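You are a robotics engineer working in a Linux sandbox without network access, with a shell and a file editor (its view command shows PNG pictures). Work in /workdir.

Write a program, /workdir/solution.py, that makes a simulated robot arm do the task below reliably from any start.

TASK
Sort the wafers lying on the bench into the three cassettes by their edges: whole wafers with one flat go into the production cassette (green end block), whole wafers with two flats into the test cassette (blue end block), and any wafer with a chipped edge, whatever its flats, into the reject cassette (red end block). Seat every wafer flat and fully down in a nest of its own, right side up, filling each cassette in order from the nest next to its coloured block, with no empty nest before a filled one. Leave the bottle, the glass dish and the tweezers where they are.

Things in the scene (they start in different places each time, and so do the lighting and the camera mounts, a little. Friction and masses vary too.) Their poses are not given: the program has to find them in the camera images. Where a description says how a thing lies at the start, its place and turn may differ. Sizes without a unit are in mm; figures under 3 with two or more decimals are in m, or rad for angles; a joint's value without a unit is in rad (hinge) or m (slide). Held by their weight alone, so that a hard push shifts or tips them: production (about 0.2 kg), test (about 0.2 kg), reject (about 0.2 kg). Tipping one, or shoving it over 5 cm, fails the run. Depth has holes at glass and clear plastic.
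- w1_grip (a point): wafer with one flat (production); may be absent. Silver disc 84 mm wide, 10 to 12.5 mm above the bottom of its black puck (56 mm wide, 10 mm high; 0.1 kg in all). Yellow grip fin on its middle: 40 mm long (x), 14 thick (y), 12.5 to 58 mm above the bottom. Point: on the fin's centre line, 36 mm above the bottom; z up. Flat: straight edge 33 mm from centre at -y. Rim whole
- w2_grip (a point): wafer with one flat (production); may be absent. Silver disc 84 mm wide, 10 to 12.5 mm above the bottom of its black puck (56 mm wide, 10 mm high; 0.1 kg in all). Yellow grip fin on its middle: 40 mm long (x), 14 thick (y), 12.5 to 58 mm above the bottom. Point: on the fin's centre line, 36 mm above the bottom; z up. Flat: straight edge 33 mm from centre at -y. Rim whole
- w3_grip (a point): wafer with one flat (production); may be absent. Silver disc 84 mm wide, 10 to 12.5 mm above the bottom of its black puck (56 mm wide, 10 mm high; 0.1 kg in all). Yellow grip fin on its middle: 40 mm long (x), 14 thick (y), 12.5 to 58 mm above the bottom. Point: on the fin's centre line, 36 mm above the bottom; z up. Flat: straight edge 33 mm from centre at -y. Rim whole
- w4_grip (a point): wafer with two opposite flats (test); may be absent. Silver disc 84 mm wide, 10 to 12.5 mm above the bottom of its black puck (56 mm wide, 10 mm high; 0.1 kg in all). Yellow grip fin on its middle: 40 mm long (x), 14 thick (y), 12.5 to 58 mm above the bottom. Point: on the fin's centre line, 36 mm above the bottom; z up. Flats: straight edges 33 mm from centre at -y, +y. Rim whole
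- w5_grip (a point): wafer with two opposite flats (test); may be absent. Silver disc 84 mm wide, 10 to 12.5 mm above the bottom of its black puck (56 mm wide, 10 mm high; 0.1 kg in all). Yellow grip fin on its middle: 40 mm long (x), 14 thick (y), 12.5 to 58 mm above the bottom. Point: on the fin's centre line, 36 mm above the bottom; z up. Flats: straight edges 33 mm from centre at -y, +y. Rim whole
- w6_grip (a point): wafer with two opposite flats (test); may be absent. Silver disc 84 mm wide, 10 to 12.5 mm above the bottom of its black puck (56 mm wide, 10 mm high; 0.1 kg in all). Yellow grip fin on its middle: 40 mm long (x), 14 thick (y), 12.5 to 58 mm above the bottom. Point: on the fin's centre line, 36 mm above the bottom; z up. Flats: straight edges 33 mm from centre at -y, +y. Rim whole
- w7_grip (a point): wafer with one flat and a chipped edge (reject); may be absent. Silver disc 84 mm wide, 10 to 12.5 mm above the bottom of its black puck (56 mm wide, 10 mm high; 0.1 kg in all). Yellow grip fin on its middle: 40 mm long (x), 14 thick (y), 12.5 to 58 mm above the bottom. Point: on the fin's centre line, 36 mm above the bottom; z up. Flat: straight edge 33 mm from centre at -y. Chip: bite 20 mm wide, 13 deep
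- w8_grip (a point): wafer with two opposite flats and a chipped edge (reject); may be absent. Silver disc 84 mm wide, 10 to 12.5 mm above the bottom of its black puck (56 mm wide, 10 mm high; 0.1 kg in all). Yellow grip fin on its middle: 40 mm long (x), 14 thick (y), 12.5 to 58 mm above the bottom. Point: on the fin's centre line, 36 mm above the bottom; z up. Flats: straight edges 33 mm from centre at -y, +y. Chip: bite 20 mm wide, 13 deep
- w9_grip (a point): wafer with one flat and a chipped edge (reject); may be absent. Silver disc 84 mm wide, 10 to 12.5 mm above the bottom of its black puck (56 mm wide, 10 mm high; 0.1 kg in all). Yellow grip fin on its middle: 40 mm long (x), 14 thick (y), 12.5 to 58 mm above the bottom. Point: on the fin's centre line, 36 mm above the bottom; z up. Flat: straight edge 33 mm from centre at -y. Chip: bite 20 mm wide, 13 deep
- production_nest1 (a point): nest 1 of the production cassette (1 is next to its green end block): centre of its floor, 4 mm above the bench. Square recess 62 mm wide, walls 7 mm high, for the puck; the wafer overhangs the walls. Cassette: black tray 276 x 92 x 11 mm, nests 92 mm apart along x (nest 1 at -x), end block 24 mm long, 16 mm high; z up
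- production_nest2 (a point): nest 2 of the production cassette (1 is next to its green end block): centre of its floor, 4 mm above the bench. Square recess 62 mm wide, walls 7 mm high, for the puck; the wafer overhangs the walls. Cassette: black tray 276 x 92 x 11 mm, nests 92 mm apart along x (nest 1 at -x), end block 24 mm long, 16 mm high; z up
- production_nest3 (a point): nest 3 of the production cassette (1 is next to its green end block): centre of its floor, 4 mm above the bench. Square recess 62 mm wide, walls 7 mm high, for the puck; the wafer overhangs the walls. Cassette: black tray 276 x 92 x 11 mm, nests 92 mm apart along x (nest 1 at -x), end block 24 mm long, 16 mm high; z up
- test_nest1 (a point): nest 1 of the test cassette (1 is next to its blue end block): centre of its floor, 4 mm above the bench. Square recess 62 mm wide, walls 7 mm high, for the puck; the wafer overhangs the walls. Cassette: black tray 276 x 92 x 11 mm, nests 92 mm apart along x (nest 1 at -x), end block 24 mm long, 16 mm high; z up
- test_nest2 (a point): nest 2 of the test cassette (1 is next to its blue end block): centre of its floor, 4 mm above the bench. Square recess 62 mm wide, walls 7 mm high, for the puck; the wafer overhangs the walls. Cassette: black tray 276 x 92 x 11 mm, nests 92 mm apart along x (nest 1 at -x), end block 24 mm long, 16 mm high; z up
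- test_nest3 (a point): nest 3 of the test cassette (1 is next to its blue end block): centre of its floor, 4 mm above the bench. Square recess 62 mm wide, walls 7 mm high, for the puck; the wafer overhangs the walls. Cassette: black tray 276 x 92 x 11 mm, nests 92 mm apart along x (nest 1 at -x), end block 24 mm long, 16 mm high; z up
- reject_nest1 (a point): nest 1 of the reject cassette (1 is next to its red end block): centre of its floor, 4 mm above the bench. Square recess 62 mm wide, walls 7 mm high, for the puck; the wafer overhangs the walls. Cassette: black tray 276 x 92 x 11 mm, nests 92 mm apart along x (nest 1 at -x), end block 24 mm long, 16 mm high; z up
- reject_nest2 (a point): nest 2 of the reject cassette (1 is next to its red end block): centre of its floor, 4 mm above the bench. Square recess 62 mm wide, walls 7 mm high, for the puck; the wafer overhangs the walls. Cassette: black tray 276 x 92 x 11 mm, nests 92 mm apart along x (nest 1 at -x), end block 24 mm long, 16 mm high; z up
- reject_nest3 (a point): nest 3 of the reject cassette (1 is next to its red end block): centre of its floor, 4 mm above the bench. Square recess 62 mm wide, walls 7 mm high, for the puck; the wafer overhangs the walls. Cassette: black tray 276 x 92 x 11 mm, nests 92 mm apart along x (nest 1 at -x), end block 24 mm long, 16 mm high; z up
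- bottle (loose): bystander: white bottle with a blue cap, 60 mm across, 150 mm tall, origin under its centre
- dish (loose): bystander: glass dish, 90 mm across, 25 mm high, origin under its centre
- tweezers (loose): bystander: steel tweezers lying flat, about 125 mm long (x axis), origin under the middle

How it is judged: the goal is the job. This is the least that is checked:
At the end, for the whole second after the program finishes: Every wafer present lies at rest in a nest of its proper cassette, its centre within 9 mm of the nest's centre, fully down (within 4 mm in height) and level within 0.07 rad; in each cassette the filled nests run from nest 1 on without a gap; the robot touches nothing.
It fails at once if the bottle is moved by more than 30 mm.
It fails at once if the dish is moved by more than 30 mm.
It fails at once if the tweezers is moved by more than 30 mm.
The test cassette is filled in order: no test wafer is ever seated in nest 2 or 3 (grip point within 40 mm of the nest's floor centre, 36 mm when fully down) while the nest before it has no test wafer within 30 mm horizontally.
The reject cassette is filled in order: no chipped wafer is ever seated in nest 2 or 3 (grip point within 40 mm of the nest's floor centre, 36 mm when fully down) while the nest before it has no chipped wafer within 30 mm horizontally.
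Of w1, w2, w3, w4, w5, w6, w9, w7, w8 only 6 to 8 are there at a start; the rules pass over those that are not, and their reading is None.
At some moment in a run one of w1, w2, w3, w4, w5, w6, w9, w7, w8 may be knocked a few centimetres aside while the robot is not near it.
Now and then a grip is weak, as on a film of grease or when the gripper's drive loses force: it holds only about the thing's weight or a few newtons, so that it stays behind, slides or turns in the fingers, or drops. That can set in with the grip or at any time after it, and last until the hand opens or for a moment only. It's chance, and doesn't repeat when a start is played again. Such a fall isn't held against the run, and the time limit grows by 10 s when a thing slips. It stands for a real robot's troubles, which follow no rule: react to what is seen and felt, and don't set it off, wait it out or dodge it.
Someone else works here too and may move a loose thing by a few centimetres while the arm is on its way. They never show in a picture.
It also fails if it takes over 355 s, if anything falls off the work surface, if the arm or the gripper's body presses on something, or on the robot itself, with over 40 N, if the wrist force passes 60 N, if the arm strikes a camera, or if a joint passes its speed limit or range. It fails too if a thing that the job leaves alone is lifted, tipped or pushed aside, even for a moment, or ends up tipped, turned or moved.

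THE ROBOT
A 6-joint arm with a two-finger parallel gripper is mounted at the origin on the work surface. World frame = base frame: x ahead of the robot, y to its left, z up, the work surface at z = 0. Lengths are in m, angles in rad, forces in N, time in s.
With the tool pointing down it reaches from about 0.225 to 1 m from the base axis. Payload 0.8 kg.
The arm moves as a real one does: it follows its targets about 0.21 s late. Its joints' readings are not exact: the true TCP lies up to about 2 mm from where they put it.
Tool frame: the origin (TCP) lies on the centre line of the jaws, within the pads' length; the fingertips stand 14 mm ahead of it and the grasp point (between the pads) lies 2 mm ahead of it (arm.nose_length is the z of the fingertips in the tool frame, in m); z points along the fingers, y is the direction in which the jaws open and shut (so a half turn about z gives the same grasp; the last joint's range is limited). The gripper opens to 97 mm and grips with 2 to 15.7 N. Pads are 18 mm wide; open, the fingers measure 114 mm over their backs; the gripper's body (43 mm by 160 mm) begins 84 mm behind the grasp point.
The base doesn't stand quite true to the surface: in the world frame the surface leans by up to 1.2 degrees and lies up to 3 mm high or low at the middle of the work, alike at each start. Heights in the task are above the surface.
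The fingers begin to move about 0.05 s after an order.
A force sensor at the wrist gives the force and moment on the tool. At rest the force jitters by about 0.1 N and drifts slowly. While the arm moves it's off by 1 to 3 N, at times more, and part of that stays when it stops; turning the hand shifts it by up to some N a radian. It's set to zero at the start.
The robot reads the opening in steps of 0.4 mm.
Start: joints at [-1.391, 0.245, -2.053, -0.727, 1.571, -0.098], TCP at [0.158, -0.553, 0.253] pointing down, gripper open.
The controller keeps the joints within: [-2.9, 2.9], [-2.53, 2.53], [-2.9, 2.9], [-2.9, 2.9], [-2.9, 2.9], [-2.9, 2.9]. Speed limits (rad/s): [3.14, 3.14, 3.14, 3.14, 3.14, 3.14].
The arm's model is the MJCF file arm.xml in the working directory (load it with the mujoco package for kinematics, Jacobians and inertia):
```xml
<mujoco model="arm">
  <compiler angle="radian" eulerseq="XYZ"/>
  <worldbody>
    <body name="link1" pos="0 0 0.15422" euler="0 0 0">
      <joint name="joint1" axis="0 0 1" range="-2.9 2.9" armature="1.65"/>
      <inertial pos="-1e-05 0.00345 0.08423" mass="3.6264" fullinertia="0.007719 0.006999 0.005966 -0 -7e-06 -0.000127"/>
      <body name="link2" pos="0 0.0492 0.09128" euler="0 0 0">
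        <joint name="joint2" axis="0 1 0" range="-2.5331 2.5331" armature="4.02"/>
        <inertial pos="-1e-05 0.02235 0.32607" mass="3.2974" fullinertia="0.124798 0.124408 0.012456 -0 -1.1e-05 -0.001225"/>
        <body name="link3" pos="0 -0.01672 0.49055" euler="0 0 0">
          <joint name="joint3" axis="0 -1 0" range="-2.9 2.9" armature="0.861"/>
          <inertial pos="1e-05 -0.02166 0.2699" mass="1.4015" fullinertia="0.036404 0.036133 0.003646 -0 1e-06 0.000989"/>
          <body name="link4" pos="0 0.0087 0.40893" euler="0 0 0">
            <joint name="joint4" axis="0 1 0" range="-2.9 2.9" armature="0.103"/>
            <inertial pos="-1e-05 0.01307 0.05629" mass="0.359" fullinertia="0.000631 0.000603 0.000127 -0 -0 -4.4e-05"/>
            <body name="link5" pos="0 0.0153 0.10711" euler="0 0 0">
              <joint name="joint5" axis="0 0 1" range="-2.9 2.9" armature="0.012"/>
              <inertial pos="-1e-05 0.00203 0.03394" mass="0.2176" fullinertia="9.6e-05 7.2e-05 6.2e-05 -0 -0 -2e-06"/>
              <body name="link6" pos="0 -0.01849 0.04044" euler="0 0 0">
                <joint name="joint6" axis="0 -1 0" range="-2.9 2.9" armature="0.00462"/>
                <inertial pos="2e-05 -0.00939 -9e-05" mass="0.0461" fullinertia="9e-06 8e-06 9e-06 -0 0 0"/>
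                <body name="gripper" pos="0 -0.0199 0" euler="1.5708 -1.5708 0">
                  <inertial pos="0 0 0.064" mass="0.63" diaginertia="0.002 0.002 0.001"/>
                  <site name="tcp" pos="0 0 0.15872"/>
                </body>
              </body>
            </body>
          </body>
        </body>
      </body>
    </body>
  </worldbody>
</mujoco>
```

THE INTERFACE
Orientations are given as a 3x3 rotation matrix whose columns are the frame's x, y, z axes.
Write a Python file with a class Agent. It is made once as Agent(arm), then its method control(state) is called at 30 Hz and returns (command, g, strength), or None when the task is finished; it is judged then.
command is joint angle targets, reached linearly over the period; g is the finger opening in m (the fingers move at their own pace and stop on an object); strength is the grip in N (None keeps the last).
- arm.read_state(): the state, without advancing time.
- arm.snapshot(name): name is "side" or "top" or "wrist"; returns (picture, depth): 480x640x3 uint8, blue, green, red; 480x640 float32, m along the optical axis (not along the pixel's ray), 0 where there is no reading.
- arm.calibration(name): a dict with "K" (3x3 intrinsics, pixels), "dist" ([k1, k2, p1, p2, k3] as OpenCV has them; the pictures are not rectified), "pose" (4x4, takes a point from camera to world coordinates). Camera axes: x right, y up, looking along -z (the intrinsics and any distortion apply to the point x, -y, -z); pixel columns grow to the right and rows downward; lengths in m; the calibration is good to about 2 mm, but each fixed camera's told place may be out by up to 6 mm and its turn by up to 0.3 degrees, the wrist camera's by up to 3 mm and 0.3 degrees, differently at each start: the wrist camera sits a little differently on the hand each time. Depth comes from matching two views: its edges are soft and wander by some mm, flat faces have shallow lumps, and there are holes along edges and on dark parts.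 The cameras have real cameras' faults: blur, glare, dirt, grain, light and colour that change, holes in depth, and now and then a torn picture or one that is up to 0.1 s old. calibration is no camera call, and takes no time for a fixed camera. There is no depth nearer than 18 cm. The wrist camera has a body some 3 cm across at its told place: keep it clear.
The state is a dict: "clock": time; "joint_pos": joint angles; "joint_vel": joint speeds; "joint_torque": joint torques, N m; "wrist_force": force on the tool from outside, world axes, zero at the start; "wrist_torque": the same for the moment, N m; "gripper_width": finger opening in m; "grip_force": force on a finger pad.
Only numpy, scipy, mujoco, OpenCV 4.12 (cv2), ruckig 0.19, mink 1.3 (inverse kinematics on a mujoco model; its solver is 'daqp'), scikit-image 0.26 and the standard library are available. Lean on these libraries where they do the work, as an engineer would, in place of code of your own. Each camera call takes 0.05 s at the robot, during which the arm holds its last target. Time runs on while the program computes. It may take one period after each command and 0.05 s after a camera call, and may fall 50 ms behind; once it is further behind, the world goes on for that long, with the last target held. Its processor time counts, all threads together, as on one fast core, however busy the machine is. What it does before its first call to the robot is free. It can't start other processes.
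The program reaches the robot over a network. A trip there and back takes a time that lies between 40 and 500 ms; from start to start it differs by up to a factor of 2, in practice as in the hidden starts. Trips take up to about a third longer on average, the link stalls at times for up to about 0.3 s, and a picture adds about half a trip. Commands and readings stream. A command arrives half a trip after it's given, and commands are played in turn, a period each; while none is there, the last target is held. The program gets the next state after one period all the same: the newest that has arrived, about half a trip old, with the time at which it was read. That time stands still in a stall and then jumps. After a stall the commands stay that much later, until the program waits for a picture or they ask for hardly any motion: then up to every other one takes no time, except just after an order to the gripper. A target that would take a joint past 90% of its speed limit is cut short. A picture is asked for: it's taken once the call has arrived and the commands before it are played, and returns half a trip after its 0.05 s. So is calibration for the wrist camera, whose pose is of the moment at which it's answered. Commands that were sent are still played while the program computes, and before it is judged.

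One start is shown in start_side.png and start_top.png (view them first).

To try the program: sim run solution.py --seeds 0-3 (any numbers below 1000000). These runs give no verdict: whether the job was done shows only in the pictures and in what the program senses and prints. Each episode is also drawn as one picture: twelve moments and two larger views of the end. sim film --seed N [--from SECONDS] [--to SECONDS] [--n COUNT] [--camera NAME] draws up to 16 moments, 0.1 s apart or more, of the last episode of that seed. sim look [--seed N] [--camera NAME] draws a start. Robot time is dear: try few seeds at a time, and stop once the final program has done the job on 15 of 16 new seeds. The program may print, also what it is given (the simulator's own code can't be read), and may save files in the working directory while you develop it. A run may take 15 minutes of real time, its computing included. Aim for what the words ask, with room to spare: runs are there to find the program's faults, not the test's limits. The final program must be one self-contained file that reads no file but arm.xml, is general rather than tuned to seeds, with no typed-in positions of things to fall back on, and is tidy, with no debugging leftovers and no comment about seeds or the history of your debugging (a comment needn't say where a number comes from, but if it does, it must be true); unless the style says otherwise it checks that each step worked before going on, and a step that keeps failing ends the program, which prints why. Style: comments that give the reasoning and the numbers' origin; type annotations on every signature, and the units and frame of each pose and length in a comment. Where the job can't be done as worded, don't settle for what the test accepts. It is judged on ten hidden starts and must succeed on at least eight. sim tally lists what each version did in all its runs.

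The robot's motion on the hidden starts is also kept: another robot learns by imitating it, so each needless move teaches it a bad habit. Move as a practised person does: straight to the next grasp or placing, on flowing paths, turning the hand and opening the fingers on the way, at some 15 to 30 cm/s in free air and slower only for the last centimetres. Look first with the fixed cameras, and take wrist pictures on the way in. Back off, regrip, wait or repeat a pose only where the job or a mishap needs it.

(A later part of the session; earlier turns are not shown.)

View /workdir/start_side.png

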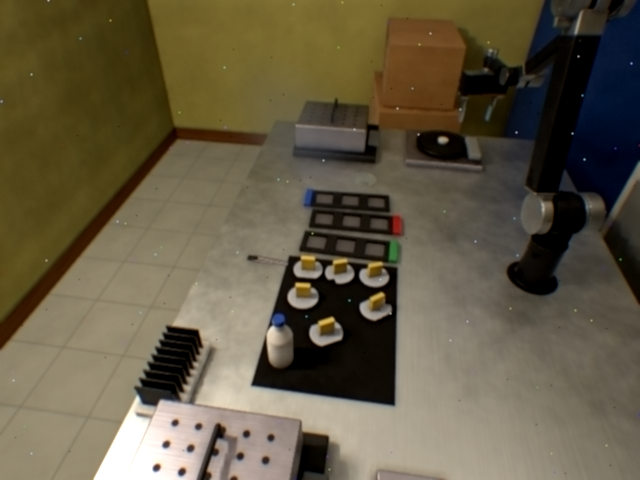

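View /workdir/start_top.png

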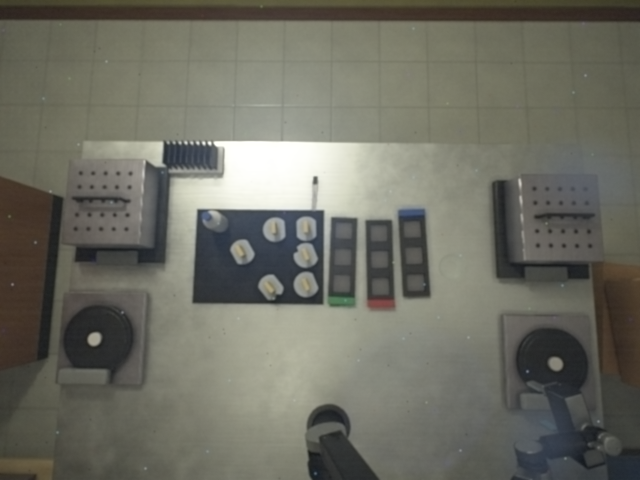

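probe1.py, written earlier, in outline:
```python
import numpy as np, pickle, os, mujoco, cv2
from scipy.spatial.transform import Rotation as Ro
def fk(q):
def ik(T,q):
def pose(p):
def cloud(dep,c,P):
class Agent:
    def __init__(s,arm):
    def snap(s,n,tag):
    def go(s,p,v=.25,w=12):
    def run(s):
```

```bash
cd /workdir; cat > an2.py <<'E'
import pickle,glob,cv2,numpy as np
from probe1 import fk,cloud
from scipy.optimize import least_squares
from scipy.signal import lfilter
for i,f in enumerate(sorted(glob.glob('data/p1_*'))):
    d=pickle.load(open(f,'rb')); w=[]
    for p in d['pics']:
        if p['name']=='side': continue
        P=cloud(p['dep'],d['cal'][p['name']],p['pose']); ok=(p['dep']>0)&(abs(P[...,2])<.02)&(P[...,0]>.2)&(P[...,0]<.9)&(abs(P[...,1])<.5); Q=P[ok][::7]
        h=Q[:,2]+.0145*(Q[:,0]-.55)+.0075*Q[:,1]; Q=Q[abs(h-np.percentile(h,25))<.003]
        for k in range(4):
            A=np.c_[Q[:,0]-.55,Q[:,1],np.ones(len(Q))]; co=np.linalg.lstsq(A,Q[:,2],rcond=None)[0]; r=Q[:,2]-A@co; Q=Q[abs(r)<2*r.std()]
        print(i,p['name'],p['tag'],co,round(r.std(),5),p['tcp'][:3,3],round(np.arctan2(p['tcp'][1,0],p['tcp'][0,0]),2))
        h=P[...,2]-co[0]*(P[...,0]-.55)-co[1]*P[...,1]-co[2]
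        z=cv2.applyColorMap(np.interp(h,[-.004,.018,.065],[0,200,255]).astype(np.uint8),cv2.COLORMAP_JET); z[p['dep']==0]=0
        w.append(z)
    cv2.imwrite(f'pics/d{i}.png',np.vstack([np.hstack(w[j:j+3]) for j in range(0,12,3)]))
    print('contact z',[fk(l[0]['joint_pos'])[2,3] for l in d['log'] if l[0]['wrist_force'][2]>8][:1])
    t=np.array([l[0]['clock'] for l in d['log']]); qm=np.array([l[0]['joint_pos'] for l in d['log']]); qc=np.array([l[1] for l in d['log']])
    T=np.arange(t[0],t[-1],.005)
    for j in [0,1,2,3,5]:
        u=np.interp(T,t,qc[:,j])-qc[0,j]
        def res(x):
            a=np.exp(-.005/x[1]); y=lfilter([1-a],[1,-a],u); return np.interp(t-x[0],T,y)+qc[0,j]-qm[:,j]
        s=least_squares(res,[.2,.08],loss='soft_l1',f_scale=.001); print(j,s.x,s.x.sum(),np.median(abs(s.fun)))
E
python an2.py
```

View /workdir/pics/d0.png

View /workdir/pics/d2.png

```text
0 top start [-0.0148 -0.0061 -0.0011] 0.00143 [ 0.1576 -0.5525  0.2517] -1.29
0 wrist pick [-0.0106 -0.0081  0.0041] 0.0007 [0.5927 0.2184 0.125 ] -2.59
0 wrist pick [-0.0064 -0.0079  0.0048] 0.00066 [0.4792 0.2158 0.1246] -2.58
0 wrist pick [-0.0121 -0.0063  0.0037] 0.00064 [0.6778 0.1162 0.1252] -2.34
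0 wrist pick [-0.0095 -0.0073  0.0047] 0.00068 [0.5953 0.1015 0.1241] -2.82
0 wrist pick [-0.0112 -0.004   0.0038] 0.00062 [0.4346 0.1102 0.125 ] -0.74
0 wrist gripped [-0.0088 -0.0047  0.0041] 0.00053 [0.4643 0.084  0.0447] -0.74
0 wrist place [-0.0101 -0.0049  0.0041] 0.00063 [0.5587 0.0004 0.1197] -1.57
0 wrist place [-0.0107 -0.0063  0.0039] 0.00054 [ 0.4705 -0.1097  0.0803] -1.57
0 top mid [-0.0146 -0.006  -0.001 ] 0.0014 [ 0.4702 -0.1098  0.0801] -1.57
0 wrist place [-0.0116 -0.0058  0.0043] 0.00056 [ 0.6494 -0.2296  0.0799] -1.0
0 top mid [-0.0143 -0.0059 -0.001 ] 0.0014 [ 0.6497 -0.2298  0.08  ] -1.0
0 wrist oblique [-0.0117 -0.0043  0.0034] 0.00068 [0.5497 0.0499 0.0904] -1.57
contact z [np.float64(0.047031722076117694)]
0 [0.231  0.1094] 0.3404837279919057 0.0006065504936467736
1 [0.2313 0.1175] 0.348793724461432 0.0019795212533683104
2 [0.2226 0.1093] 0.3318333381212114 0.0017658752517171195
3 [0.2069 0.1213] 0.3281561159624026 0.0010580537864195438
5 [0.195  0.1337] 0.32868868116464145 0.0015517340071149466
1 top start [-0.0129 -0.0077  0.0072] 0.00145 [ 0.1576 -0.5525  0.2518] -1.29
1 wrist pick [-0.0175 -0.0084  0.0039] 0.00069 [0.6433 0.2203 0.1251] -0.67
1 wrist pick [-0.0099 -0.0055  0.0034] 0.0007 [0.4931 0.2047 0.1249] -2.61
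1 wrist pick [-0.0182 -0.0078  0.0032] 0.00067 [0.6371 0.103  0.1256] -0.35
1 wrist pick [-0.0128 -0.0045  0.0037] 0.00073 [0.5945 0.1134 0.1245] -2.17
1 wrist pick [-0.0089 -0.0052  0.0037] 0.00066 [0.495  0.0862 0.125 ] -2.84
1 wrist gripped [-0.0091 -0.0039  0.0033] 0.00065 [0.4602 0.0839 0.0443] -2.84
1 wrist place [-0.016  -0.0062  0.0023] 0.00065 [ 0.5597 -0.      0.1211] -1.58
1 wrist place [-0.0142 -0.0076  0.0029] 0.00054 [ 0.4705 -0.1097  0.0803] -1.57
1 top mid [-0.0131 -0.0077  0.0073] 0.00137 [ 0.4702 -0.1098  0.0801] -1.57
1 wrist place [-0.0134 -0.0089  0.0033] 0.00055 [ 0.6497 -0.2298  0.08  ] -1.0
1 top mid [-0.0129 -0.0076  0.0072] 0.0014 [ 0.6499 -0.2299  0.08  ] -1.0
1 wrist oblique [-0.0151 -0.0058  0.0029] 0.0007 [0.5498 0.0499 0.0902] -1.57
contact z [np.float64(0.04683698846768067)]
0 [0.2321 0.1077] 0.3397439394029919 0.0003023471398085481
1 [0.2784 0.1104] 0.38884659866674764 0.0032483097394462868
2 [0.2331 0.1151] 0.34820988816051734 0.0026087422931757587
3 [0.2182 0.1266] 0.3448229506933432 0.0016630053406215817
5 [0.1798 0.1692] 0.34898535804921116 0.0033941854331499544
2 top start [-0.0141 -0.0076  0.0035] 0.00142 [ 0.1576 -0.5525  0.2517] -1.29
2 wrist pick [-0.0104 -0.0047  0.0034] 0.00073 [0.5529 0.327  0.125 ] -0.74
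2 wrist pick [-0.0059 -0.0104  0.0056] 0.00068 [0.4927 0.194  0.125 ] -2.63
2 wrist pick [-0.0118 -0.0099  0.0046] 0.00062 [0.6986 0.1114 0.1252] -2.61
2 wrist pick [-0.0113 -0.0012  0.0045] 0.00074 [0.5403 0.1126 0.1246] -0.65
2 wrist pick [-0.0054 -0.0109  0.0057] 0.00065 [0.4822 0.0898 0.125 ] -2.83
2 wrist gripped [-0.0031 -0.01    0.0057] 0.00066 [0.4488 0.0893 0.0443] -2.83
2 wrist place [-0.0098 -0.005   0.0034] 0.00065 [0.5597 0.0011 0.1218] -1.58
2 wrist place [-0.0079 -0.0069  0.0043] 0.00052 [ 0.4706 -0.1094  0.0802] -1.57
2 top mid [-0.0142 -0.0076  0.0035] 0.00137 [ 0.4702 -0.1098  0.0801] -1.57
2 wrist place [-0.0088 -0.0045  0.0049] 0.00054 [ 0.6495 -0.2296  0.0799] -1.0
2 top mid [-0.0142 -0.0074  0.0035] 0.00138 [ 0.65 -0.23  0.08] -1.0
2 wrist oblique [-0.0087 -0.0045  0.0039] 0.00072 [0.5497 0.0499 0.0904] -1.57
contact z [np.float64(0.04675783362823499)]
0 [0.2651 0.1051] 0.3702664928034045 0.0008956032921756119
1 [0.289 0.126] 0.41508560880931833 0.0031329300156459627
2 [0.2659 0.1167] 0.38258568601624615 0.002778484653583435
3 [0.2501 0.129 ] 0.37910044793661624 0.0016315625274445633
5 [0.1973 0.1771] 0.3743715824156155 0.004310378008121951
```

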